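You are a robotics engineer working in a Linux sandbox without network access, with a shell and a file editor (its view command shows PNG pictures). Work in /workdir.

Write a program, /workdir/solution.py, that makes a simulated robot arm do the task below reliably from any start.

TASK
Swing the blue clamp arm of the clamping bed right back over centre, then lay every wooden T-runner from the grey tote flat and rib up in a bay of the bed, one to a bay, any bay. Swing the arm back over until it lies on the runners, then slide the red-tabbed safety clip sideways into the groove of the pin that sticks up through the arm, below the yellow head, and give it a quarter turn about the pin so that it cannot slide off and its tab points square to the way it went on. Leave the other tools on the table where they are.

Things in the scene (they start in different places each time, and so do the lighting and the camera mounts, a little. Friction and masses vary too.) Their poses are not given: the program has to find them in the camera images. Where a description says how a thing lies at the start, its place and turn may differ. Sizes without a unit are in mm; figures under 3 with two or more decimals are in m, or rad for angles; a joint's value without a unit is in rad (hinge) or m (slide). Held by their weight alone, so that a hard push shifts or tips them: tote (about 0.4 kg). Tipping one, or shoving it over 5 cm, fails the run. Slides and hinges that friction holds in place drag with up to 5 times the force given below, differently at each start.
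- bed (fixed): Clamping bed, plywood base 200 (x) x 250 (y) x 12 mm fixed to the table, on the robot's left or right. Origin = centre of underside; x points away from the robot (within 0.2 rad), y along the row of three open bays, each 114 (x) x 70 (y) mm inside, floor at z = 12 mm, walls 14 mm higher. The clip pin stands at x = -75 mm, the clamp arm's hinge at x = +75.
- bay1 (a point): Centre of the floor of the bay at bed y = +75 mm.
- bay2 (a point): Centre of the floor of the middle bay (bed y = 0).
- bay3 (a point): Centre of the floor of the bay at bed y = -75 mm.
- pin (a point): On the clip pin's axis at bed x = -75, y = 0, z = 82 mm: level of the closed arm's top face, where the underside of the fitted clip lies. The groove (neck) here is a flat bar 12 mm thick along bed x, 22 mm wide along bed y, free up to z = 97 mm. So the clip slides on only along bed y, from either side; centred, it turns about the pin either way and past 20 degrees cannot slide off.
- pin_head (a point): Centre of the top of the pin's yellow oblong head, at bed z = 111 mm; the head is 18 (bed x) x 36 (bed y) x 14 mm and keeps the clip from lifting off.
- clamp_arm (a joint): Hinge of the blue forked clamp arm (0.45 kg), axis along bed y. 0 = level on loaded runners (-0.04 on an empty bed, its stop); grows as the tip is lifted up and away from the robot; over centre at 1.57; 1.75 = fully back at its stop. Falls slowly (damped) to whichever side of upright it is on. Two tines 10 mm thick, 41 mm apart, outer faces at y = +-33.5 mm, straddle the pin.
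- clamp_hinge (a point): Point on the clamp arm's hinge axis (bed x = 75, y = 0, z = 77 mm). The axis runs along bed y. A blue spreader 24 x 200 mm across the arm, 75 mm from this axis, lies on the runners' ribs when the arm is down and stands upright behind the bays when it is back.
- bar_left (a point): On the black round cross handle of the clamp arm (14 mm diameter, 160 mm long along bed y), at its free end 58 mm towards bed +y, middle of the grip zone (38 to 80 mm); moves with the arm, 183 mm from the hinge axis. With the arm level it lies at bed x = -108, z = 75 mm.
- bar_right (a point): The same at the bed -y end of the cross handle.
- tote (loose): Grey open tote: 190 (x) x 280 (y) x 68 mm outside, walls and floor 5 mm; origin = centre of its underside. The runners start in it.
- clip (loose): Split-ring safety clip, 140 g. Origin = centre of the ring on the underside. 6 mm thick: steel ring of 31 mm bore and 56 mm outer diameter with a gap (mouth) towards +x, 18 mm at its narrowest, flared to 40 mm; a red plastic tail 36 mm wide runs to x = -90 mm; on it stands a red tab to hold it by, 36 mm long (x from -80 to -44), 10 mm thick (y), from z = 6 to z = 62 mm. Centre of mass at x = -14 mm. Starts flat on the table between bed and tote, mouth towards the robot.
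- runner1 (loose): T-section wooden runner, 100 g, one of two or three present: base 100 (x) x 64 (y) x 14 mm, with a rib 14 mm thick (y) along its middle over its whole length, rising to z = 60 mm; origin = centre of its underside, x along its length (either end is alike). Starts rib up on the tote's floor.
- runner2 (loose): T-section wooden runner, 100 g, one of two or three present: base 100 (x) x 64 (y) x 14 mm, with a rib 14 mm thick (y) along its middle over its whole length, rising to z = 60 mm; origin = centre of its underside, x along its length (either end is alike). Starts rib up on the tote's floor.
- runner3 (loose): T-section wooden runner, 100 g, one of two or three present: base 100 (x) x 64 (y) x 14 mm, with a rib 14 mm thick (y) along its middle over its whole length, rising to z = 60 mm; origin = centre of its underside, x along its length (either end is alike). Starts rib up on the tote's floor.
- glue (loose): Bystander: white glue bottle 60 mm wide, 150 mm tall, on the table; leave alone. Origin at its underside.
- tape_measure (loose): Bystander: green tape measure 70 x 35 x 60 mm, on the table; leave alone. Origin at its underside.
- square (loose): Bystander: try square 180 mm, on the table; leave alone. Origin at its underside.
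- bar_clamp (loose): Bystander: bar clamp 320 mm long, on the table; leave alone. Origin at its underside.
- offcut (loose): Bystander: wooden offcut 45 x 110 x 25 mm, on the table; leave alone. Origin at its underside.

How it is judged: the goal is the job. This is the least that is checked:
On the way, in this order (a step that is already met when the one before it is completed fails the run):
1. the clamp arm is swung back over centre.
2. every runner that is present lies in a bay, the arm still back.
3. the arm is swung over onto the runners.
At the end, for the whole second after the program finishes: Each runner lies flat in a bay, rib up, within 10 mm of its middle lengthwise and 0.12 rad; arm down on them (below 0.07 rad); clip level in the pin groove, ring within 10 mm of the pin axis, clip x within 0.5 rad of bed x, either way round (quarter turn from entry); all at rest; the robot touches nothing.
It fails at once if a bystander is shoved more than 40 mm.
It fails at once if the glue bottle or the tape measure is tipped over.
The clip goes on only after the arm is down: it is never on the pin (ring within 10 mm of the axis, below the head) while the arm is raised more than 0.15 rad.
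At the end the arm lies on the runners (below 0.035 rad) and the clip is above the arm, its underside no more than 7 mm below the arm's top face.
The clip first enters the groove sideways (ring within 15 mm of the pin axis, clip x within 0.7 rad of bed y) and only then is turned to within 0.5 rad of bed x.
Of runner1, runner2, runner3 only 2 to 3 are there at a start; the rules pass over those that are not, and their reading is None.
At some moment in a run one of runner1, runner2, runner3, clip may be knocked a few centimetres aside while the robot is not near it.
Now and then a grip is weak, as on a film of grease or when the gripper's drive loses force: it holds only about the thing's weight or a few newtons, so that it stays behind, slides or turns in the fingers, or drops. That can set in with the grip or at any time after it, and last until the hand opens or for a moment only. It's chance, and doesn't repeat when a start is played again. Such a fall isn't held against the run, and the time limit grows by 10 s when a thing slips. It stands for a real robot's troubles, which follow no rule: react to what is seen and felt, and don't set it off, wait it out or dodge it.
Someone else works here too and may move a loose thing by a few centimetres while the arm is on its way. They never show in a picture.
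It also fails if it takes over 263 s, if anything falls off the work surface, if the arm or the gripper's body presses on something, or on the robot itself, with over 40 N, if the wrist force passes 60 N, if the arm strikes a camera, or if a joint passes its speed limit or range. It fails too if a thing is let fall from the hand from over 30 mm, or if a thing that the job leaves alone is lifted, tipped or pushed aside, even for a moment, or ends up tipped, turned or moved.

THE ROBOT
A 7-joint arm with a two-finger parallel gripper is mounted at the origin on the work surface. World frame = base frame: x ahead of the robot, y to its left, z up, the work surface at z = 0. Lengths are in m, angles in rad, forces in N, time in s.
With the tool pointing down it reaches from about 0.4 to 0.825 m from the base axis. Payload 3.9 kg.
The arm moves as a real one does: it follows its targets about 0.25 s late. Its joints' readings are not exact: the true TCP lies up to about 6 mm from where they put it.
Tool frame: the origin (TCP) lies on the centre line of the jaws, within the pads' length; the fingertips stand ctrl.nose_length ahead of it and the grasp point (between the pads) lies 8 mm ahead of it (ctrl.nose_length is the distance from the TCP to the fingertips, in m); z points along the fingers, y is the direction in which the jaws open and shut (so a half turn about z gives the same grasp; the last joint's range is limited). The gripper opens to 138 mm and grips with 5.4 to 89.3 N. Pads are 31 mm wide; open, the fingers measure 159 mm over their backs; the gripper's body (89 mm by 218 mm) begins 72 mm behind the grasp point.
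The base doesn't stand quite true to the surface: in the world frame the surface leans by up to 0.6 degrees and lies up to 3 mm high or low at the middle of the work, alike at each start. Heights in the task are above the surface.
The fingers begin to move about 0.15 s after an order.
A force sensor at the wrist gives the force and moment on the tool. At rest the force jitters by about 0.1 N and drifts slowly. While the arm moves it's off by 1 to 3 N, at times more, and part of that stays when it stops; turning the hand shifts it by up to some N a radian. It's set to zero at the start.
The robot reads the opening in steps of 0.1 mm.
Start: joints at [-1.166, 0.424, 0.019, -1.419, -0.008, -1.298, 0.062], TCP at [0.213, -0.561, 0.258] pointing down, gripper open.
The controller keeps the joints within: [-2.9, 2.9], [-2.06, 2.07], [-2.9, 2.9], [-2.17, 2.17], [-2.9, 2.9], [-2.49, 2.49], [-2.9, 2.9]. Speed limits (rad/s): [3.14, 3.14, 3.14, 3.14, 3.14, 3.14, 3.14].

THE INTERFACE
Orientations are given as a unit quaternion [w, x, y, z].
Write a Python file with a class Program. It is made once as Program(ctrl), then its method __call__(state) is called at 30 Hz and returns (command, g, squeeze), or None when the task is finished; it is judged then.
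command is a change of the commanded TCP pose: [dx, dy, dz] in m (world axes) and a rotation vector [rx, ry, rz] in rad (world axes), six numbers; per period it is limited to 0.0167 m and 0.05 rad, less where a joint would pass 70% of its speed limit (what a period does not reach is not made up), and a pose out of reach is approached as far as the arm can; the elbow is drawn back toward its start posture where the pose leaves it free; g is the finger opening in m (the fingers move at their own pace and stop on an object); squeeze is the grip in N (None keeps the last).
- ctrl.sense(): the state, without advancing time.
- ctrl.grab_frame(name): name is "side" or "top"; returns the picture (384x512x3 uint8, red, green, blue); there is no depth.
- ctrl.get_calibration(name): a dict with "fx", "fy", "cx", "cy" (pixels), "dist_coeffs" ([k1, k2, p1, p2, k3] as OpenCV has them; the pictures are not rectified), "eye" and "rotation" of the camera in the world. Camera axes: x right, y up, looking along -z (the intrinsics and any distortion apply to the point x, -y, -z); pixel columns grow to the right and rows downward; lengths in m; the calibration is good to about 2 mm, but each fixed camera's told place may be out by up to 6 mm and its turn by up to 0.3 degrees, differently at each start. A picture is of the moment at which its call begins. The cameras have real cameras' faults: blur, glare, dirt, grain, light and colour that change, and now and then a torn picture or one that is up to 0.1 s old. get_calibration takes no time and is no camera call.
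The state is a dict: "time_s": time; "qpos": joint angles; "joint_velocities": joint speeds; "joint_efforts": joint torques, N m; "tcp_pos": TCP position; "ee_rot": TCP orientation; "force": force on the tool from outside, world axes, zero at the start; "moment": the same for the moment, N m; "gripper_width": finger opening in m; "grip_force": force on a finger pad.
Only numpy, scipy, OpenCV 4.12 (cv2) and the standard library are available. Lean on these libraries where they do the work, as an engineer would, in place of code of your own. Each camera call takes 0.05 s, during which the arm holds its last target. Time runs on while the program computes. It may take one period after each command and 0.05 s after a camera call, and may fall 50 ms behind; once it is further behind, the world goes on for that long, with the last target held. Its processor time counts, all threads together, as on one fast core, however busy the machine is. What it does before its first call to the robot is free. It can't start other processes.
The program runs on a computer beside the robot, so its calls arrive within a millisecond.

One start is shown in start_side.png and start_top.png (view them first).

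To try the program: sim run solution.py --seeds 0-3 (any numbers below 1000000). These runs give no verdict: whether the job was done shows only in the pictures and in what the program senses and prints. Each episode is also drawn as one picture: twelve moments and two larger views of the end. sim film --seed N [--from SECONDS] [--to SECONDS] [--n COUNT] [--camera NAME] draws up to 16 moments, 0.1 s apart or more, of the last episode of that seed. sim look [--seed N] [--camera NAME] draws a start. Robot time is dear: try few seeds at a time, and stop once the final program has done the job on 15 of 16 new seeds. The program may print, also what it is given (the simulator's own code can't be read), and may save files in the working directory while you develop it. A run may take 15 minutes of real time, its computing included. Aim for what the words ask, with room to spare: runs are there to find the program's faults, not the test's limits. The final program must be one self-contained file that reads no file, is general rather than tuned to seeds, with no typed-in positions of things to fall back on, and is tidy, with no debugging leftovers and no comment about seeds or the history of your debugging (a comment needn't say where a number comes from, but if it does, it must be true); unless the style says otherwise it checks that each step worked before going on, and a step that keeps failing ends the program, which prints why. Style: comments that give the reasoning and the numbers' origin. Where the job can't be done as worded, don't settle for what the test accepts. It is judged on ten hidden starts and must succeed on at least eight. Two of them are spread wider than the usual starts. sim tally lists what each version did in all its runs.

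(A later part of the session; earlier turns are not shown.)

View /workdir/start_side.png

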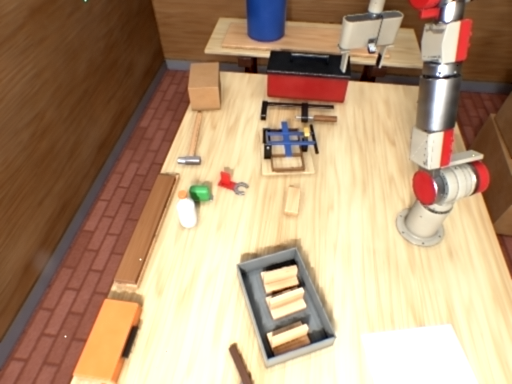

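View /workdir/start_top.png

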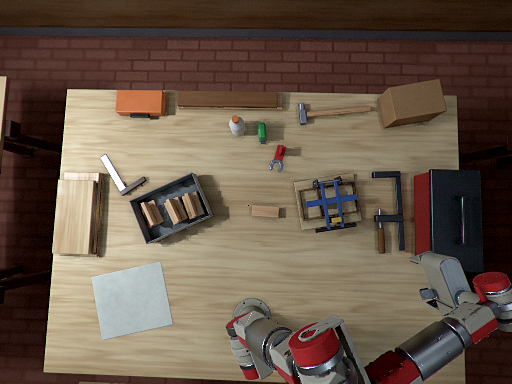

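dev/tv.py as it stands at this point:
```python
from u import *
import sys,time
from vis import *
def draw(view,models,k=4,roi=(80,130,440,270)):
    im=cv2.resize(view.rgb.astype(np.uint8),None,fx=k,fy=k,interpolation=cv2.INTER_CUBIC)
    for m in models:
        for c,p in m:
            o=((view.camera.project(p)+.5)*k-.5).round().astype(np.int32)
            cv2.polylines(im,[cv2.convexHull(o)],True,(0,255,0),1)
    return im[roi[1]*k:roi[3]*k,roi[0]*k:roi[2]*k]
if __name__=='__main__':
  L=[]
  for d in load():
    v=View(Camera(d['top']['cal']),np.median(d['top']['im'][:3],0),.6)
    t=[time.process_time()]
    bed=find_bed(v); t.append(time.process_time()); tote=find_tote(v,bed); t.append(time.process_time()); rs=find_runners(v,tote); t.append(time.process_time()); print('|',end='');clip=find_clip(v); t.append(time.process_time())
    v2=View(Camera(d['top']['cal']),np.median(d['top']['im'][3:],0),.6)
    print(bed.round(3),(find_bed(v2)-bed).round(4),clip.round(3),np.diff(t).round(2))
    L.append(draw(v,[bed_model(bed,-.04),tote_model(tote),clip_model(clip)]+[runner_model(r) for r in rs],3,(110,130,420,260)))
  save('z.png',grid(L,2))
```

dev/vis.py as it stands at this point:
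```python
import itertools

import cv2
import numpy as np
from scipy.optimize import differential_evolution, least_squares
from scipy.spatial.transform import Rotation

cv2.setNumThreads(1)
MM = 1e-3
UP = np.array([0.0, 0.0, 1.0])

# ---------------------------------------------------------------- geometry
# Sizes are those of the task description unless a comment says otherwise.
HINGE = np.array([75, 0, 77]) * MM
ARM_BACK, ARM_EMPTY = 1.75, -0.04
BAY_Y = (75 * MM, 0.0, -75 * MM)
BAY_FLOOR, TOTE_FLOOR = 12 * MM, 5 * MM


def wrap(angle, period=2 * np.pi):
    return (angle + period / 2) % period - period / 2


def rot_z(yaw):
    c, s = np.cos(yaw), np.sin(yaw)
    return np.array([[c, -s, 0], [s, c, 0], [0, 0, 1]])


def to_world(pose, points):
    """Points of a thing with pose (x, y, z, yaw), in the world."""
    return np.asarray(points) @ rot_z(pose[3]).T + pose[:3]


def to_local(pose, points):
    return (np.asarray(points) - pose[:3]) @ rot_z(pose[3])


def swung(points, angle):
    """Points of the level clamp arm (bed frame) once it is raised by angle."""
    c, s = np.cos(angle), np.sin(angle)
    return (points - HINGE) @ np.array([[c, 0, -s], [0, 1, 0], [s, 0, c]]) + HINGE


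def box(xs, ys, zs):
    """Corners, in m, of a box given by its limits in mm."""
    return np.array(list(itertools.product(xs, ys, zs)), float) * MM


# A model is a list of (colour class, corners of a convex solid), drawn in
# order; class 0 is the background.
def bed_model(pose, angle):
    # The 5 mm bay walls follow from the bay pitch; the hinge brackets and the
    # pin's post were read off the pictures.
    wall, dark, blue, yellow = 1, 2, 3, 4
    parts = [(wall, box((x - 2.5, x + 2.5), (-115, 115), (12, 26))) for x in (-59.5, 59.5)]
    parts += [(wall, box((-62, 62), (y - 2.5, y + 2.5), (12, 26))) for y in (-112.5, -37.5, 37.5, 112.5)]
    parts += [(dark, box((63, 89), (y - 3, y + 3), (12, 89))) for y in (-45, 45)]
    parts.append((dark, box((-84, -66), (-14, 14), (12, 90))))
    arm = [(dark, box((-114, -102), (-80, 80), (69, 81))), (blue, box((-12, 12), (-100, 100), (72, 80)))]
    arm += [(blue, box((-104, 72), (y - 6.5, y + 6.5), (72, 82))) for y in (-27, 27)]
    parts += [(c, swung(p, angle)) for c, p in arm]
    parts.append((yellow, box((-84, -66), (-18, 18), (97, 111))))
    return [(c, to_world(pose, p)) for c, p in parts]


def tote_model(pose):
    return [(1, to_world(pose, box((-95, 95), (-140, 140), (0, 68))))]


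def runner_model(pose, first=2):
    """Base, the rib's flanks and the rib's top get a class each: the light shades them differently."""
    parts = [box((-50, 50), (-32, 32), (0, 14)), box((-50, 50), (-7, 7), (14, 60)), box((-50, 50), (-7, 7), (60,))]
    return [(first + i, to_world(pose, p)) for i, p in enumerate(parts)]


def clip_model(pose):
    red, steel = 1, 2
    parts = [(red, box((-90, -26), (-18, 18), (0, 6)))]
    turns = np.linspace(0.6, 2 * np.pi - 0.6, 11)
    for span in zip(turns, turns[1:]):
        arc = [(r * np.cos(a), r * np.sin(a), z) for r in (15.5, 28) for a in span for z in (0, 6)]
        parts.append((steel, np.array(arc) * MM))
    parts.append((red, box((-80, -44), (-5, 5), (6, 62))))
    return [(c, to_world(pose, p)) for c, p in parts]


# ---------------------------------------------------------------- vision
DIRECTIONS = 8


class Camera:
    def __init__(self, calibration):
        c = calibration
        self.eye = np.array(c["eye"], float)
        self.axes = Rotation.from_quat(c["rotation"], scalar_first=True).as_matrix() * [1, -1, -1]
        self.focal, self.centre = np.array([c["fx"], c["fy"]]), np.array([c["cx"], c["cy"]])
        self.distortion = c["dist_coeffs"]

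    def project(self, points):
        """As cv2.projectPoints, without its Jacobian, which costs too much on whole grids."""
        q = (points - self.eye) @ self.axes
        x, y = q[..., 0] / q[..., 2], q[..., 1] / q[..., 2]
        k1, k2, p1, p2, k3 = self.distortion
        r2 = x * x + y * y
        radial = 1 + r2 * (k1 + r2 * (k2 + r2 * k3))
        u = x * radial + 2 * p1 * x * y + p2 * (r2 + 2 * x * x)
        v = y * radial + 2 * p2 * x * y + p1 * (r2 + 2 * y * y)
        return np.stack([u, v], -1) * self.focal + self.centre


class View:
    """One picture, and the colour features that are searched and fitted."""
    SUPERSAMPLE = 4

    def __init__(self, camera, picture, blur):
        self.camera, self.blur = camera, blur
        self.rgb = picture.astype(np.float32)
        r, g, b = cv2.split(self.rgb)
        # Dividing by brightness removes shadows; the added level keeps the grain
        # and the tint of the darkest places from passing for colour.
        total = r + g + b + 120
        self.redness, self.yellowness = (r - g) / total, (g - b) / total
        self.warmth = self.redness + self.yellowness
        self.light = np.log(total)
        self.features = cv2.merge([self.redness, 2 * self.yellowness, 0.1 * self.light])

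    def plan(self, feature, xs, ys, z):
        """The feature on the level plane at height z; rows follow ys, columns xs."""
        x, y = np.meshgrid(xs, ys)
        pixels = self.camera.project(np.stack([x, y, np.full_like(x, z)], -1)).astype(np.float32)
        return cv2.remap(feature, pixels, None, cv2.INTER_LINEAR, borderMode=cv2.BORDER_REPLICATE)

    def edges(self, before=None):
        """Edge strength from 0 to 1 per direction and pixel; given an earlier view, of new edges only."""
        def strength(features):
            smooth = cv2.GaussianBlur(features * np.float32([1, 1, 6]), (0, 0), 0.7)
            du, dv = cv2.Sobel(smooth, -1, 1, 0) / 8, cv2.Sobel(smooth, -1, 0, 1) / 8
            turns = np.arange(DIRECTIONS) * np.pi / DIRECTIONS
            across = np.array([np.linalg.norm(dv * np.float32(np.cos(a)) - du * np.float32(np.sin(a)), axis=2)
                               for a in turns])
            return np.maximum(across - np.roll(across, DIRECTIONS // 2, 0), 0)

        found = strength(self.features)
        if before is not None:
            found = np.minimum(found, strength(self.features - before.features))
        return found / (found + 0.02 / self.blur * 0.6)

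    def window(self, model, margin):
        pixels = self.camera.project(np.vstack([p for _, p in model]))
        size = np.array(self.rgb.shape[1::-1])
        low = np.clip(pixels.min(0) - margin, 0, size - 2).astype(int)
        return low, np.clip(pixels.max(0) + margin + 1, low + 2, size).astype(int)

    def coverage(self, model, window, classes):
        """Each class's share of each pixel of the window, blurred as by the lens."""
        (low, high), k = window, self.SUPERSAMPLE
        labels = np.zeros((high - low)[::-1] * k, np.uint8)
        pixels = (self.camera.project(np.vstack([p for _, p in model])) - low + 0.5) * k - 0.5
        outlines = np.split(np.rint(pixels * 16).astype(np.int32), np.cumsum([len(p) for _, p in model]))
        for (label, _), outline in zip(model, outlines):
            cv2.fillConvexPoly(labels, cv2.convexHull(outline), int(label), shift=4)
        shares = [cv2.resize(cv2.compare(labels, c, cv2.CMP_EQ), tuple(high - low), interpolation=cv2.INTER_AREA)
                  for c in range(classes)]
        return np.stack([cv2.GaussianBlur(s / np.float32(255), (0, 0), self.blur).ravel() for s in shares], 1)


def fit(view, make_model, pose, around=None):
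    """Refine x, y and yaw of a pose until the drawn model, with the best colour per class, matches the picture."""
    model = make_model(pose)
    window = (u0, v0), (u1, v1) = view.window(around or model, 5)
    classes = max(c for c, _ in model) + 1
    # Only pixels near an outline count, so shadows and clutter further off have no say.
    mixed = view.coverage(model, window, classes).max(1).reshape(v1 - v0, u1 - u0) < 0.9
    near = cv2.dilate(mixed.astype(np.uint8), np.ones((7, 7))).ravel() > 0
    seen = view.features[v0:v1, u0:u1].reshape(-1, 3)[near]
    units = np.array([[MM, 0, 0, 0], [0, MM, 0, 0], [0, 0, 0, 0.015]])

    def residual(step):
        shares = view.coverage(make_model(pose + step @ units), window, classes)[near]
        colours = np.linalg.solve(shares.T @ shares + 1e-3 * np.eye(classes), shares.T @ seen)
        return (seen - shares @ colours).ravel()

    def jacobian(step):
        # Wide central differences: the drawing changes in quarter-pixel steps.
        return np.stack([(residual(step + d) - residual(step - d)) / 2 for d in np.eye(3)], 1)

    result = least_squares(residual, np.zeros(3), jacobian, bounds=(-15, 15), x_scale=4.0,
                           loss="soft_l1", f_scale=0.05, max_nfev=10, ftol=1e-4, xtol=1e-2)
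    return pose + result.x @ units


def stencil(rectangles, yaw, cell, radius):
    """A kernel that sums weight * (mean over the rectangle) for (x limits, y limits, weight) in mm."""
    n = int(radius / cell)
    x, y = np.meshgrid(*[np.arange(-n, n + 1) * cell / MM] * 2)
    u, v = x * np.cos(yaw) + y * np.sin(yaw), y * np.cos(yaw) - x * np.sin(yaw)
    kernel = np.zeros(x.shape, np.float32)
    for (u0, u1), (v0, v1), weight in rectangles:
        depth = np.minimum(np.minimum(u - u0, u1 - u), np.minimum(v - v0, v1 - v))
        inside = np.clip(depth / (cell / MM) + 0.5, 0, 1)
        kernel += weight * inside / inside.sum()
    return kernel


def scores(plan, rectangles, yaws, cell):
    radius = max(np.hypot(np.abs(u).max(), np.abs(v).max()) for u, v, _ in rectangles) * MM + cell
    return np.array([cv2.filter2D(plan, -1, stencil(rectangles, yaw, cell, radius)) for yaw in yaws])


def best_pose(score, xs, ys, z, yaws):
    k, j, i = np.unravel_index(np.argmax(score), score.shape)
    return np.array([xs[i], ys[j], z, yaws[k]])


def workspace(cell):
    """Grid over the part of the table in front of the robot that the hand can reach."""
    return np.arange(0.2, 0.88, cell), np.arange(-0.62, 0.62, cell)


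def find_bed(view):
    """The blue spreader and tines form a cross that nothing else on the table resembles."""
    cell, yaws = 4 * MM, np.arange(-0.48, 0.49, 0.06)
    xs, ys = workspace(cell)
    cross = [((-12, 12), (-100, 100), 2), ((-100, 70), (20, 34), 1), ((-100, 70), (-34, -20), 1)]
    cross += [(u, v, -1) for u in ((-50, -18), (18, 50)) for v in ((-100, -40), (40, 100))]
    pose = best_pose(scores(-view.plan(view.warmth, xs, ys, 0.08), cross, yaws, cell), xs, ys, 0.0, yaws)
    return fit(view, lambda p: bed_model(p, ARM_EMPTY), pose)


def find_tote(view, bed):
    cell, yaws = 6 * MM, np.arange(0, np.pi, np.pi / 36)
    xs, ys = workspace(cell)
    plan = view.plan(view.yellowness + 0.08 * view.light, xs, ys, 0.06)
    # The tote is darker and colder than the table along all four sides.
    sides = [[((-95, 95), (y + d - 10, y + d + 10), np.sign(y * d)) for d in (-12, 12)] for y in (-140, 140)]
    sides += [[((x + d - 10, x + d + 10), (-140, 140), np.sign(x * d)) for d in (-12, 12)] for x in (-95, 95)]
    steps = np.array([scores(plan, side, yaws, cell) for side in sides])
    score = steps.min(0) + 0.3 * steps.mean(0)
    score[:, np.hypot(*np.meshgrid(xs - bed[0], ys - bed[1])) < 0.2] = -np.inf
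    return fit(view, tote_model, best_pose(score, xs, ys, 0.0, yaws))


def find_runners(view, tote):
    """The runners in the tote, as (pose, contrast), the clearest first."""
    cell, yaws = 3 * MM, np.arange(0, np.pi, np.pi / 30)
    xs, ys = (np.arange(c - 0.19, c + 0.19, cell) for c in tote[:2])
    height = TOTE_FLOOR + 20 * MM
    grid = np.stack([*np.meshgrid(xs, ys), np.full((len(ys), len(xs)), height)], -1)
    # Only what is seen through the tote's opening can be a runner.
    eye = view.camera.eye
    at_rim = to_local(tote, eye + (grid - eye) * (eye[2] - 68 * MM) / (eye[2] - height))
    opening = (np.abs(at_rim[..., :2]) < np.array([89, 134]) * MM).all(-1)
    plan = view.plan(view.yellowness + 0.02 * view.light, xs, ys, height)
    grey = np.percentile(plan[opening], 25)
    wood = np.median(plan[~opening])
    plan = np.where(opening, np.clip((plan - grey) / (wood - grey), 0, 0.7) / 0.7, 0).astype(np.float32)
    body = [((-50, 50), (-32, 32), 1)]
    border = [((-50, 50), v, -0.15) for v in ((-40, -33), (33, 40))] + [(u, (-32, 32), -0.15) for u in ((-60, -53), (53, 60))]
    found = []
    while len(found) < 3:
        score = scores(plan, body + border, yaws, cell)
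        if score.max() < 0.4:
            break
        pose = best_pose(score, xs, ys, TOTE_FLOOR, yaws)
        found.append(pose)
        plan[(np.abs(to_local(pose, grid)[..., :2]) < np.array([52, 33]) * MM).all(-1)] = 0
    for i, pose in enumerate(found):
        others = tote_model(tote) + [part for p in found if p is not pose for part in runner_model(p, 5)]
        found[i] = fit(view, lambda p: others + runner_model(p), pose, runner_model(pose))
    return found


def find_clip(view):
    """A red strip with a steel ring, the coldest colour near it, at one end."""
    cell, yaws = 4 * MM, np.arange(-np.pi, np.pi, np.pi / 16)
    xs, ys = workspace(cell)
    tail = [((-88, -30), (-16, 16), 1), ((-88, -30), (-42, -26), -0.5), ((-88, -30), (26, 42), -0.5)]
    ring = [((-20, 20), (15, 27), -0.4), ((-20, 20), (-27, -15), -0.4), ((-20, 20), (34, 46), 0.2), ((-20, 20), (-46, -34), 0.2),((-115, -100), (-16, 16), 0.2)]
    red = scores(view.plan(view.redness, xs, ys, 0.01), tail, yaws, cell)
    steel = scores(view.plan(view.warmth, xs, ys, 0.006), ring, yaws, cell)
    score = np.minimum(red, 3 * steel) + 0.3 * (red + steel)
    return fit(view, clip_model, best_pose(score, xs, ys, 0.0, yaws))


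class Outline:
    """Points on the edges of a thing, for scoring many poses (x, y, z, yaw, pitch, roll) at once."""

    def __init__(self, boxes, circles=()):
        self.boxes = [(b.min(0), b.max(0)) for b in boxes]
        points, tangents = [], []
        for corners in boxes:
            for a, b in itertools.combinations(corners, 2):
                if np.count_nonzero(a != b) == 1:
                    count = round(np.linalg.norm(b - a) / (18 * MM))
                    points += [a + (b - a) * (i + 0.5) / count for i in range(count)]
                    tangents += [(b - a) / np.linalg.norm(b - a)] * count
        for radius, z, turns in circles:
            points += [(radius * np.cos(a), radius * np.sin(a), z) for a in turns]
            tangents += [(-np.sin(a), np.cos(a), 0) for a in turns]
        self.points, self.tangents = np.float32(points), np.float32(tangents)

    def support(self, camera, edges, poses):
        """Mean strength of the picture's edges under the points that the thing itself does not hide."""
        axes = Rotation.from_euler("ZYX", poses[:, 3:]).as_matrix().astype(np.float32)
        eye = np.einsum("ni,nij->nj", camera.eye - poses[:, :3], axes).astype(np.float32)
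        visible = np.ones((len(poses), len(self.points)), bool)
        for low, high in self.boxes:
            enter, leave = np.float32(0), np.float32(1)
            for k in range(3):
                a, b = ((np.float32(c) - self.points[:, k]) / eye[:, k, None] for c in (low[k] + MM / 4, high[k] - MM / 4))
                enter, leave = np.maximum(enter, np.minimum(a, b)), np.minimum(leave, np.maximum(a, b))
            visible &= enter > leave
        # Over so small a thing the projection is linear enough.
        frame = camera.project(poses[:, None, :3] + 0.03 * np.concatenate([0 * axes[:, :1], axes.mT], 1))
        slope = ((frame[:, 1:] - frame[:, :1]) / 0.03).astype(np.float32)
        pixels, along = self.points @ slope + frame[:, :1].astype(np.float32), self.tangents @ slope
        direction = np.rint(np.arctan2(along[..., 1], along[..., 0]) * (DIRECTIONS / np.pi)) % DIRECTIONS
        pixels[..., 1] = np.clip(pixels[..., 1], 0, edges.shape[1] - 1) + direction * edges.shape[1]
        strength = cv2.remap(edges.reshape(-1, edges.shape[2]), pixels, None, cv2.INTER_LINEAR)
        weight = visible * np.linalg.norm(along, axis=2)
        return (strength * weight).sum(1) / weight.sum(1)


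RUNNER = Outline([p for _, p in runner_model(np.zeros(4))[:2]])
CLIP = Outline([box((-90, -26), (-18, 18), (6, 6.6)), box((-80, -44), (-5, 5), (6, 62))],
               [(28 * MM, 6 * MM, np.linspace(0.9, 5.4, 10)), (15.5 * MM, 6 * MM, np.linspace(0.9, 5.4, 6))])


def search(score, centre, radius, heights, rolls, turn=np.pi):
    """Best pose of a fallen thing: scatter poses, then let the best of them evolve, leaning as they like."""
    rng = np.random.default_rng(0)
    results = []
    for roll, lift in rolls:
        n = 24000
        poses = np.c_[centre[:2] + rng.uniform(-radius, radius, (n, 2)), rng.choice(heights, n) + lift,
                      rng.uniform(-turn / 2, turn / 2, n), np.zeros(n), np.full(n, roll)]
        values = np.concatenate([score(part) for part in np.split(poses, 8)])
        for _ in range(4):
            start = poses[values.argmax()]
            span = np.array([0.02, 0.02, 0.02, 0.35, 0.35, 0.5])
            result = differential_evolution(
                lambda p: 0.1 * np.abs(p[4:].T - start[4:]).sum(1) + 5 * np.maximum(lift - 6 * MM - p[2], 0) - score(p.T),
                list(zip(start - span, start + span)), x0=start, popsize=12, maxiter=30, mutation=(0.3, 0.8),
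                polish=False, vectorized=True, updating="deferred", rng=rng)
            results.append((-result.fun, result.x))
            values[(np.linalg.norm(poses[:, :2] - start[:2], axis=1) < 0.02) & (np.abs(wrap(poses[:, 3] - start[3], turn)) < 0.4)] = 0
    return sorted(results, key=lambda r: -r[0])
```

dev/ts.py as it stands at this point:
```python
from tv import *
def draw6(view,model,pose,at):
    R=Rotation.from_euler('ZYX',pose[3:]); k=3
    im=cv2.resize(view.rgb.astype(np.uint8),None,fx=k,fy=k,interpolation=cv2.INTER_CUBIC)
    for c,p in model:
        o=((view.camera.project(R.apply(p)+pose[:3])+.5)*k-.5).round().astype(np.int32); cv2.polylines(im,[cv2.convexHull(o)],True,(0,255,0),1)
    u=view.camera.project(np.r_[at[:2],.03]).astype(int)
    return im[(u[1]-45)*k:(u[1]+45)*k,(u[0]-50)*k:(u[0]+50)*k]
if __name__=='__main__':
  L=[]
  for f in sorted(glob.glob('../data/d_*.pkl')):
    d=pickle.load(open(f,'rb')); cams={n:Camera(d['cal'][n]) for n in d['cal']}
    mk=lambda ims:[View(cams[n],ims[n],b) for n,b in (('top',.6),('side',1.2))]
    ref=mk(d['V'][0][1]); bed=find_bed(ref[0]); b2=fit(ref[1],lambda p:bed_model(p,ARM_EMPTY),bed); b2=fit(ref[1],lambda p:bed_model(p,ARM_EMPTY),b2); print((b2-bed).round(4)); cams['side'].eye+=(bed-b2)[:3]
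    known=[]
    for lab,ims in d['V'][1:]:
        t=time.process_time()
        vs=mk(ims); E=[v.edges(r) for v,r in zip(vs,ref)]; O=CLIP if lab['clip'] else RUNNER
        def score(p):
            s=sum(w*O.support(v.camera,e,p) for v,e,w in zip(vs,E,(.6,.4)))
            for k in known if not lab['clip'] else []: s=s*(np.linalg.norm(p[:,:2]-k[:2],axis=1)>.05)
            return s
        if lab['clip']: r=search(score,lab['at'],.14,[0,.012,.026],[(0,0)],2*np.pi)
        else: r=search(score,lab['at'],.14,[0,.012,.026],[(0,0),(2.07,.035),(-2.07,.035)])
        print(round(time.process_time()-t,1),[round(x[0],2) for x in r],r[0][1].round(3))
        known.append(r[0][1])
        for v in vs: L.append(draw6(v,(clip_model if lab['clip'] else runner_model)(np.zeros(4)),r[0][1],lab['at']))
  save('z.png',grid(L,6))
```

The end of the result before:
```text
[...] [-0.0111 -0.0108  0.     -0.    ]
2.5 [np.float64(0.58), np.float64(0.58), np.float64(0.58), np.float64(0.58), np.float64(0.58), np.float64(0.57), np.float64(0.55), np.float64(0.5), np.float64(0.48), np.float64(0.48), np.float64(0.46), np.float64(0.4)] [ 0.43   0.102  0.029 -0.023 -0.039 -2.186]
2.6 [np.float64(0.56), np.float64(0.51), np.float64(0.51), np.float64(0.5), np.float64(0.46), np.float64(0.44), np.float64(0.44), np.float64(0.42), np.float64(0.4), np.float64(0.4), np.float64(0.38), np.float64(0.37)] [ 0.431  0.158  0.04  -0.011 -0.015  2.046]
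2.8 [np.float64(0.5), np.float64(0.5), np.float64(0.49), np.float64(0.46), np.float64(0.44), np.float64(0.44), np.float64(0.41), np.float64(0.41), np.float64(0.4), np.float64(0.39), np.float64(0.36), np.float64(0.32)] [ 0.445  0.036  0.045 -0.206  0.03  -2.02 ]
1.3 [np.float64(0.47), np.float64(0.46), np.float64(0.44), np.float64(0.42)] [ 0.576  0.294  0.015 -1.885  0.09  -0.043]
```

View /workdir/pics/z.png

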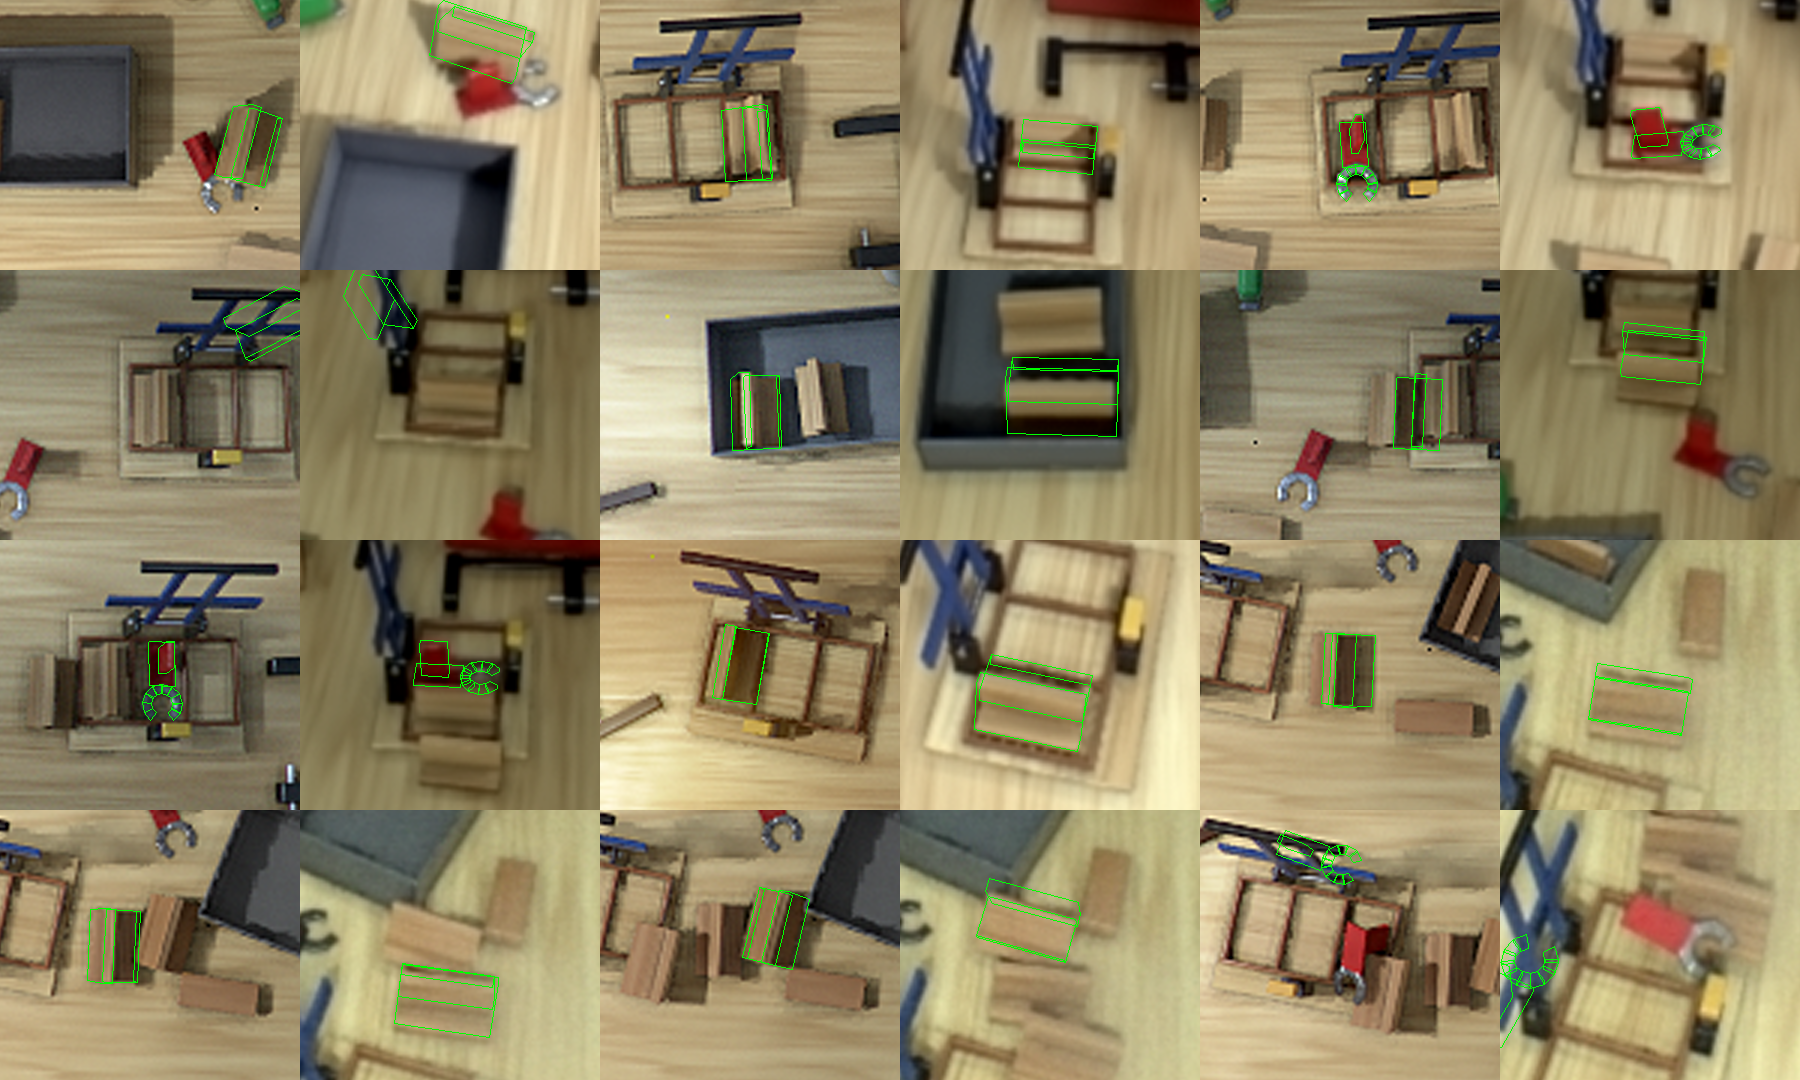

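```bash
cd /workdir/dev; python3 - <<'E'
s=open('vis.py').read()
a=s.index('class Outline:')
s=s[:a]+'''class Outline:
    """Points on the edges of a thing, for scoring many poses (x, y, z, yaw, pitch, roll) at once."""

    def __init__(self, boxes, circles=()):
        self.boxes = [(b.min(0), b.max(0)) for b in boxes]
        points, tangents = [], []
        for corners in boxes:
            for a, b in itertools.combinations(corners, 2):
                if np.count_nonzero(a != b) == 1:
                    count = round(np.linalg.norm(b - a) / (18 * MM))
                    points += [a + (b - a) * (i + 0.5) / count for i in range(count)]
                    tangents += [(b - a) / np.linalg.norm(b - a)] * count
        for radius, z, turns in circles:
            points += [(radius * np.cos(a), radius * np.sin(a), z) for a in turns]
            tangents += [(-np.sin(a), np.cos(a), 0) for a in turns]
        self.points, self.tangents = np.float32(points), np.float32(tangents)
        self.inside = np.float32([c + 0.6 * (p - c) for b in boxes for c in [b.mean(0)] for p in b])

    def support(self, camera, edges, colour, poses):
        """Mean edge strength under the points that the thing itself does not hide, times its share of the right colour."""
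        axes = Rotation.from_euler("ZYX", poses[:, 3:]).as_matrix().astype(np.float32)
        eye = np.einsum("ni,nij->nj", camera.eye - poses[:, :3], axes).astype(np.float32)
        visible = np.ones((len(poses), len(self.points)), bool)
        for low, high in self.boxes:
            enter, leave = np.float32(0), np.float32(1)
            for k in range(3):
                a, b = ((np.float32(c) - self.points[:, k]) / eye[:, k, None] for c in (low[k] + MM / 4, high[k] - MM / 4))
                enter, leave = np.maximum(enter, np.minimum(a, b)), np.minimum(leave, np.maximum(a, b))
            visible &= enter > leave
        # Over so small a thing the projection is linear enough.
        frame = camera.project(poses[:, None, :3] + 0.03 * np.concatenate([0 * axes[:, :1], axes.mT], 1)).astype(np.float32)
        origin, slope = frame[:, :1], (frame[:, 1:] - frame[:, :1]) / 0.03
        pixels, along = origin + self.points @ slope, self.tangents @ slope
        direction = np.rint(np.arctan2(along[..., 1], along[..., 0]) * (DIRECTIONS / np.pi)) % DIRECTIONS
        pixels[..., 1] = np.clip(pixels[..., 1], 0, edges.shape[1] - 1) + direction * edges.shape[1]
        strength = cv2.remap(edges.reshape(-1, edges.shape[2]), pixels, None, cv2.INTER_LINEAR)
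        weight = visible * np.linalg.norm(along, axis=2)
        share = cv2.remap(colour, origin + self.inside @ slope, None, cv2.INTER_LINEAR).mean(1)
        return share * (strength * weight).sum(1) / weight.sum(1)


RUNNER = Outline([p for _, p in runner_model(np.zeros(4))[:2]])
CLIP = Outline([box((-90, -26), (-18, 18), (5, 6)), box((-80, -44), (-5, 5), (6, 62))],
               [(28 * MM, 6 * MM, np.linspace(0.9, 5.4, 10)), (15.5 * MM, 6 * MM, np.linspace(0.9, 5.4, 6))])


def search(score, centre, radius, floors, turns):
    """Poses of a fallen thing, the best first: scatter level poses, then let the best evolve and lean a little."""
    rng = np.random.default_rng(0)
    n = 48000
    places = centre[:2] + rng.uniform(-radius, radius, (n, 2))
    poses = np.c_[places, floors(places, rng), rng.uniform(*turns, n), np.zeros((n, 2))]
    values = np.concatenate([score(part) for part in np.split(poses, 16)])
    results = []
    for _ in range(8):
        start = poses[values.argmax()]
        span = np.array([0.015, 0.015, 0.015, 0.3, 0.4, 0.4])

        def cost(p):
            return 0.15 * np.abs(p[4:]).sum(0) + 5 * np.abs(p[2] - start[2]) - score(p.T)

        result = differential_evolution(cost, list(zip(start - span, start + span)), x0=start, popsize=12, maxiter=35,
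                                        mutation=(0.3, 0.8), polish=False, vectorized=True, updating="deferred", rng=rng)
        results.append((-result.fun, result.x))
        values[(np.linalg.norm(places - start[:2], axis=1) < 0.012) & (np.abs(wrap(poses[:, 3] - start[3])) < 0.3)] = 0
    return sorted(results, key=lambda r: -r[0])
'''
open('vis.py','w').write(s)
s=open('ts.py').read()
a=s.index("        vs=mk(ims)"); b=s.index("        known.append")
s=s[:a]+'''        vs=mk(ims); E=[v.edges(r) for v,r in zip(vs,last)]; O=CLIP if lab['clip'] else RUNNER
        C=[]
        for v in vs:
            xs,ys=workspace(.02); red,yel=(np.median(v.plan(f,xs,ys,0)) for f in (v.redness,v.yellowness))
            isred=np.clip((v.redness-red-.06)/.06,0,1)
            C.append(isred if lab['clip'] else np.clip(v.yellowness/yel*2,0,1)*(1-isred))
        C=[c.astype(np.float32) for c in C]
        def score(p):
            s=sum(w*O.support(v.camera,e,c,p) for v,e,c,w in zip(vs,E,C,(.6,.4)))
            for k in known if not lab['clip'] else []: s=s*(np.linalg.norm(p[:,:2]-k[:2],axis=1)>.05)
            return s
        def floors(p,rng):
            q=np.abs(to_local(bed,np.c_[p,p[:,0]*0])); return np.where((q[:,0]<.11)&(q[:,1]<.135),rng.choice([.012,.026],len(p)),0)
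        r=search(score,lab['at'],.14,floors,(-np.pi,np.pi) if lab['clip'] else (-1.6,1.6))
        print(round(time.process_time()-t,1),np.round([x[0] for x in r],2),r[0][1].round(3))
'''+s[b:]
s=s.replace("known=[]","known=[]; last=ref")
open('ts.py','w').write(s)
E
OMP_NUM_THREADS=1 python3 ts.py
```

View /workdir/pics/z.png

```text
[0.0025 0.0009 0.     0.0042]
2.5 [0.37 0.37 0.37 0.36 0.34 0.34 0.33 0.26] [ 0.545  0.024  0.001  0.031 -0.1   -0.001]
2.0 [0.46 0.46 0.46 0.45 0.44 0.42 0.39 0.37] [ 0.549 -0.326  0.012  0.092 -0.043  0.01 ]
2.0 [0.55 0.5  0.49 0.48 0.41 0.41 0.4  0.4 ] [ 0.475 -0.191  0.026 -3.112 -0.21   0.   ]
[0.0056 0.0058 0.     0.0057]
3.5 [0.42 0.41 0.4  0.36 0.35 0.34 0.33 0.32] [ 0.545 -0.263  0.026 -0.003  0.004 -0.001]
1.9 [0.49 0.49 0.49 0.48 0.48 0.48 0.46 0.36] [ 0.551  0.308  0.001  0.1   -0.004 -0.007]
2.7 [0.46 0.46 0.46 0.46 0.46 0.45 0.44 0.42] [ 0.532 -0.193  0.001 -0.071 -0.002 -0.158]
1.9 [0.57 0.56 0.53 0.53 0.45 0.41 0.38 0.31] [ 0.52  -0.351  0.012 -3.158 -0.025  0.049]
[-0.0034 -0.001   0.      0.0083]
2.8 [0.34 0.34 0.34 0.33 0.32 0.3  0.29 0.29] [ 0.54   0.342  0.012 -0.143 -0.005 -0.081]
[-0.0111 -0.0108  0.     -0.    ]
3.0 [0.52 0.52 0.52 0.52 0.51 0.5  0.49 0.49] [ 0.431  0.137  0.004 -0.009 -0.012  0.016]
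3.0 [0.45 0.45 0.45 0.44 0.44 0.42 0.39 0.37] [ 0.449  0.059  0.    -0.207  0.016  0.036]
3.0 [0.43 0.43 0.43 0.42 0.41 0.38 0.37 0.33] [ 0.391  0.184  0.    -0.028  0.03  -0.002]
2.6 [0.32 0.31 0.29 0.28 0.28 0.27 0.24 0.22] [ 0.403  0.275  0.027  2.793  0.201 -0.016]
```

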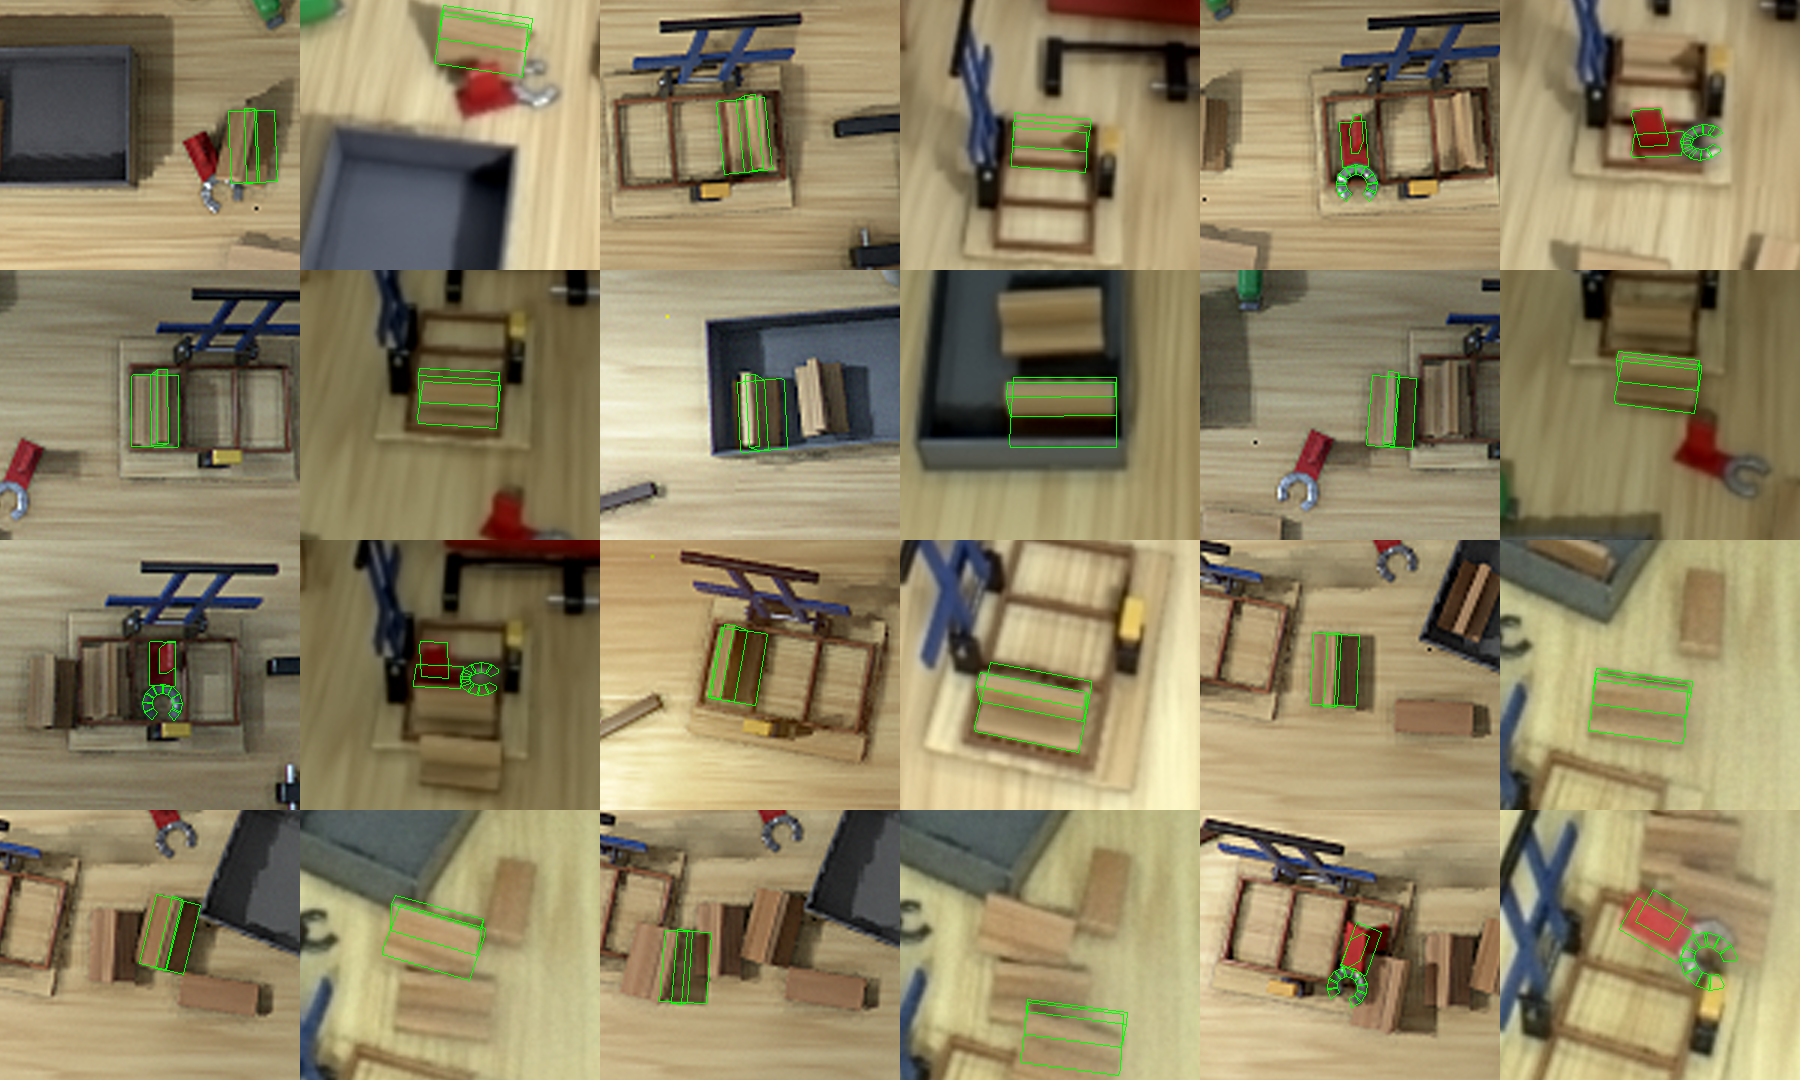

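```bash
cd /workdir/dev; cat > dv2.py <<'E'
from tv import *
L=[]
for f in sorted(glob.glob('../data/d_*.pkl')):
    d=pickle.load(open(f,'rb'))
    for lab,ims in d['V'][1:]:
        for n in ('top','side'):
            u=Camera(d['cal'][n]).project(np.r_[lab['at'][:2],.03]).astype(int)
            def h(im):
                r,g,b=cv2.split(cv2.GaussianBlur(im.astype(np.float32),(0,0),1)); return np.log((r+3)/(g+3))
            x=(h(ims[n])-h(d['V'][0][1][n]))[u[1]-45:u[1]+45,u[0]-50:u[0]+50]; x-=np.median(x)
            L.append(cv2.resize(np.dstack([np.clip(128+x*700,0,255)]*3),None,fx=3,fy=3))
save('z.png',grid(L,6))
E
python3 dv2.py
```

View /workdir/pics/z.png

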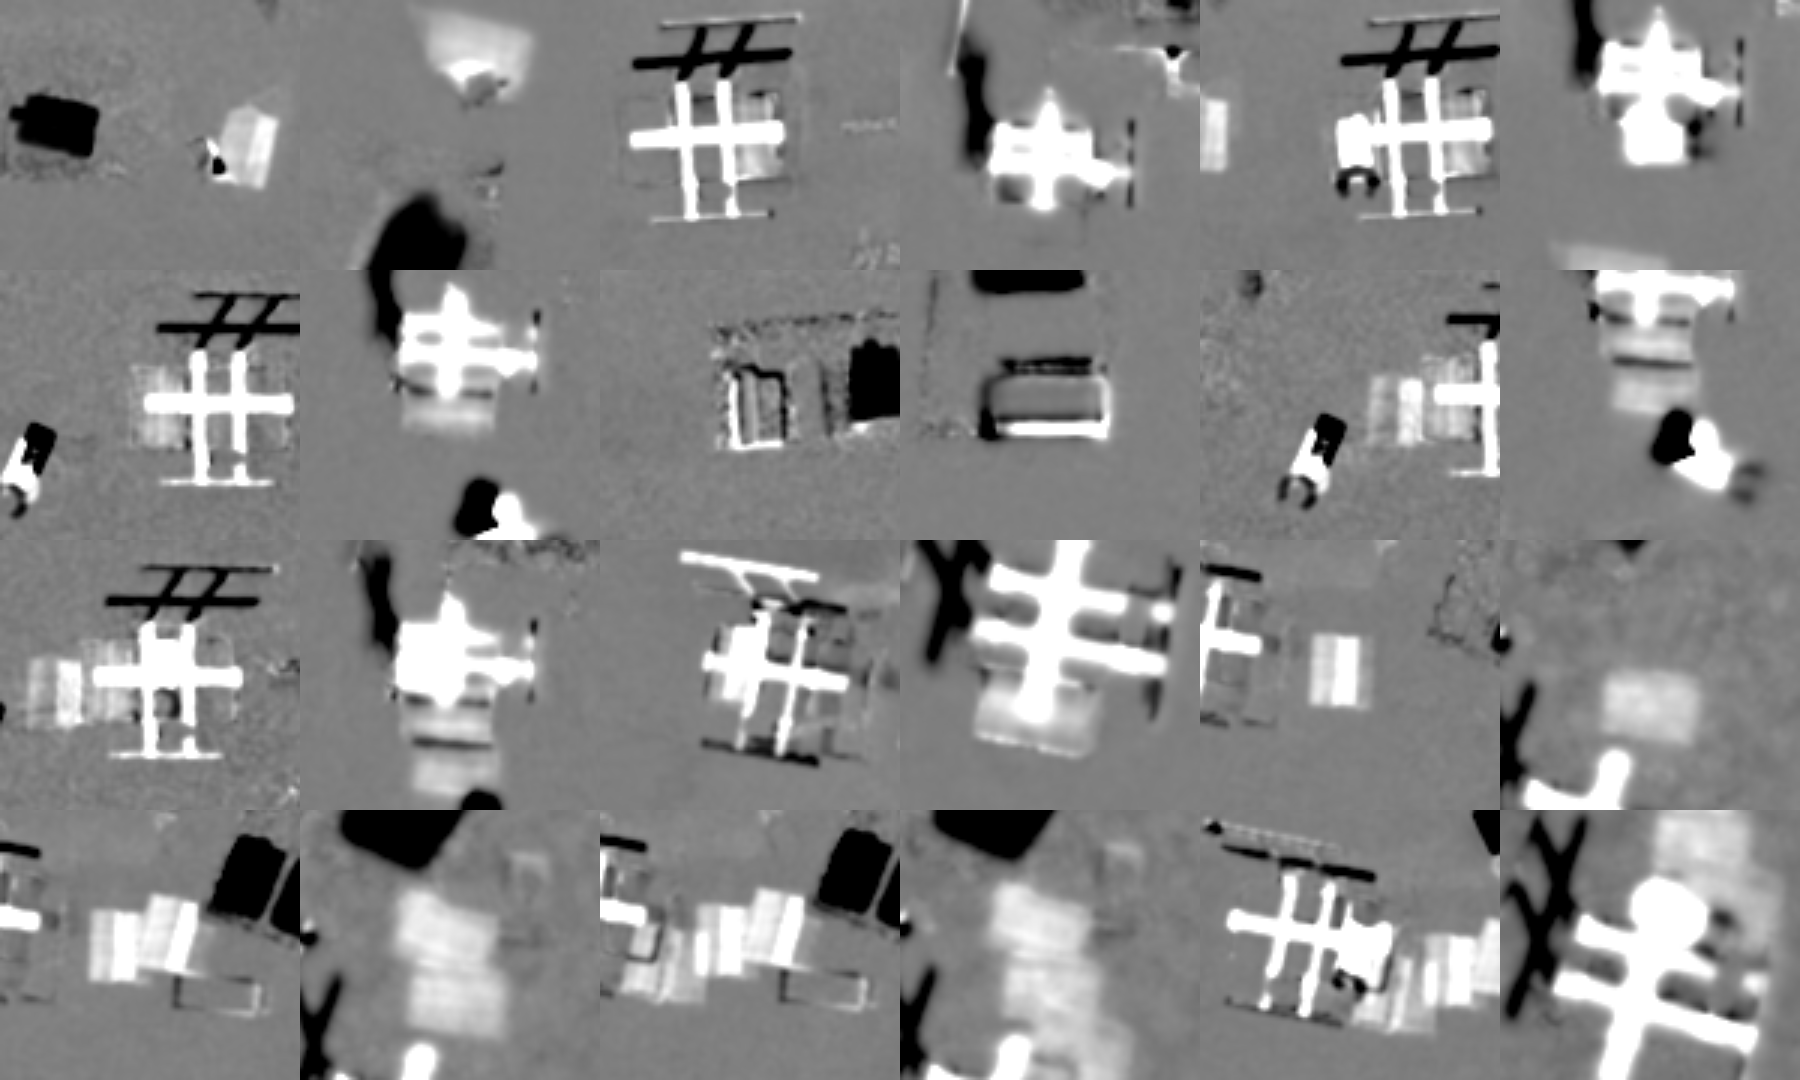

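```bash
cd /workdir/dev; python3 - <<'E'
s=open('vis.py').read()
def rep(a,b):
    global s
    assert s.count(a)==1,(a,s.count(a)); s=s.replace(a,b)
rep("        self.light = np.log(total)\n","        self.light = np.log(total)\n        self.hue = np.log((r + 8) / (g + 8))\n")
rep("features * np.float32([1, 1, 6])","features")
rep("found = strength(self.features)","now, then = (v and cv2.merge([1.5 * v.hue, 2 * v.yellowness, 0.3 * v.light]) for v in (self, before))\n        found = strength(now)")
rep("strength(self.features - before.features)","strength(now - then)")
open('vis.py','w').write(s)
s=open('ts.py').read()
a=s.index("        for v in vs:\n            xs"); b=s.index("        C=[c.ast")
s=s[:a]+'''        for v,r0 in zip(vs,ref):
            from scipy.ndimage import median_filter
            h=cv2.GaussianBlur(v.hue,(0,0),.8)
            base=cv2.resize(median_filter(r0.hue[2::4,2::4],21),h.shape[::-1])
            xs,ys=workspace(.02); x=h-base-np.median(v.plan(h-r0.hue,xs,ys,0))
            isred=np.clip((x-.3)/.15,0,1)
            C.append(isred if lab['clip'] else np.clip(x/.06,0,1)*(1-isred))
'''+s[b:]
open('ts.py','w').write(s)
E
OMP_NUM_THREADS=1 python3 ts.py
```

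View /workdir/pics/z.png

```text
[0.0025 0.0009 0.     0.0042]
3.2 [0.42 0.42 0.42 0.42 0.4  0.4  0.4  0.35] [ 0.54   0.031 -0.    -0.181  0.076  0.002]
3.0 [0.44 0.44 0.44 0.44 0.39 0.39 0.32 0.31] [ 0.535 -0.327  0.012  0.046  0.003  0.004]
1.9 [0.68 0.67 0.67 0.62 0.55 0.55 0.54 0.51] [ 0.475 -0.193  0.025 -3.107 -0.211 -0.014]
[0.0056 0.0058 0.     0.0057]
2.8 [0.39 0.39 0.39 0.38 0.38 0.38 0.38 0.27] [ 0.544 -0.264  0.026 -0.    -0.001 -0.017]
3.0 [0.48 0.48 0.47 0.46 0.46 0.45 0.43 0.31] [ 0.552  0.32   0.003  0.064 -0.041  0.263]
2.6 [0.39 0.39 0.39 0.39 0.39 0.38 0.38 0.36] [ 0.526 -0.217  0.026  0.034 -0.002  0.008]
2.3 [0.72 0.72 0.71 0.68 0.68 0.59 0.58 0.56] [ 0.52  -0.35   0.012  3.124 -0.037  0.063]
[-0.0034 -0.001   0.      0.0083]
2.7 [0.36 0.35 0.35 0.35 0.34 0.33 0.32 0.31] [ 0.541  0.347  0.011 -0.118  0.005  0.   ]
[-0.0111 -0.0108  0.     -0.    ]
2.2 [0.59 0.59 0.59 0.59 0.58 0.57 0.57 0.4 ] [ 0.431  0.14   0.     0.006 -0.011  0.008]
2.3 [0.56 0.56 0.56 0.56 0.55 0.55 0.52 0.51] [ 0.45   0.059  0.    -0.217 -0.01   0.048]
2.3 [0.38 0.38 0.37 0.37 0.37 0.36 0.35 0.35] [ 0.393  0.204 -0.    -0.104  0.03  -0.002]
2.1 [0.5  0.5  0.48 0.48 0.47 0.43 0.43 0.36] [ 0.403  0.276  0.026  2.809  0.208 -0.011]
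```

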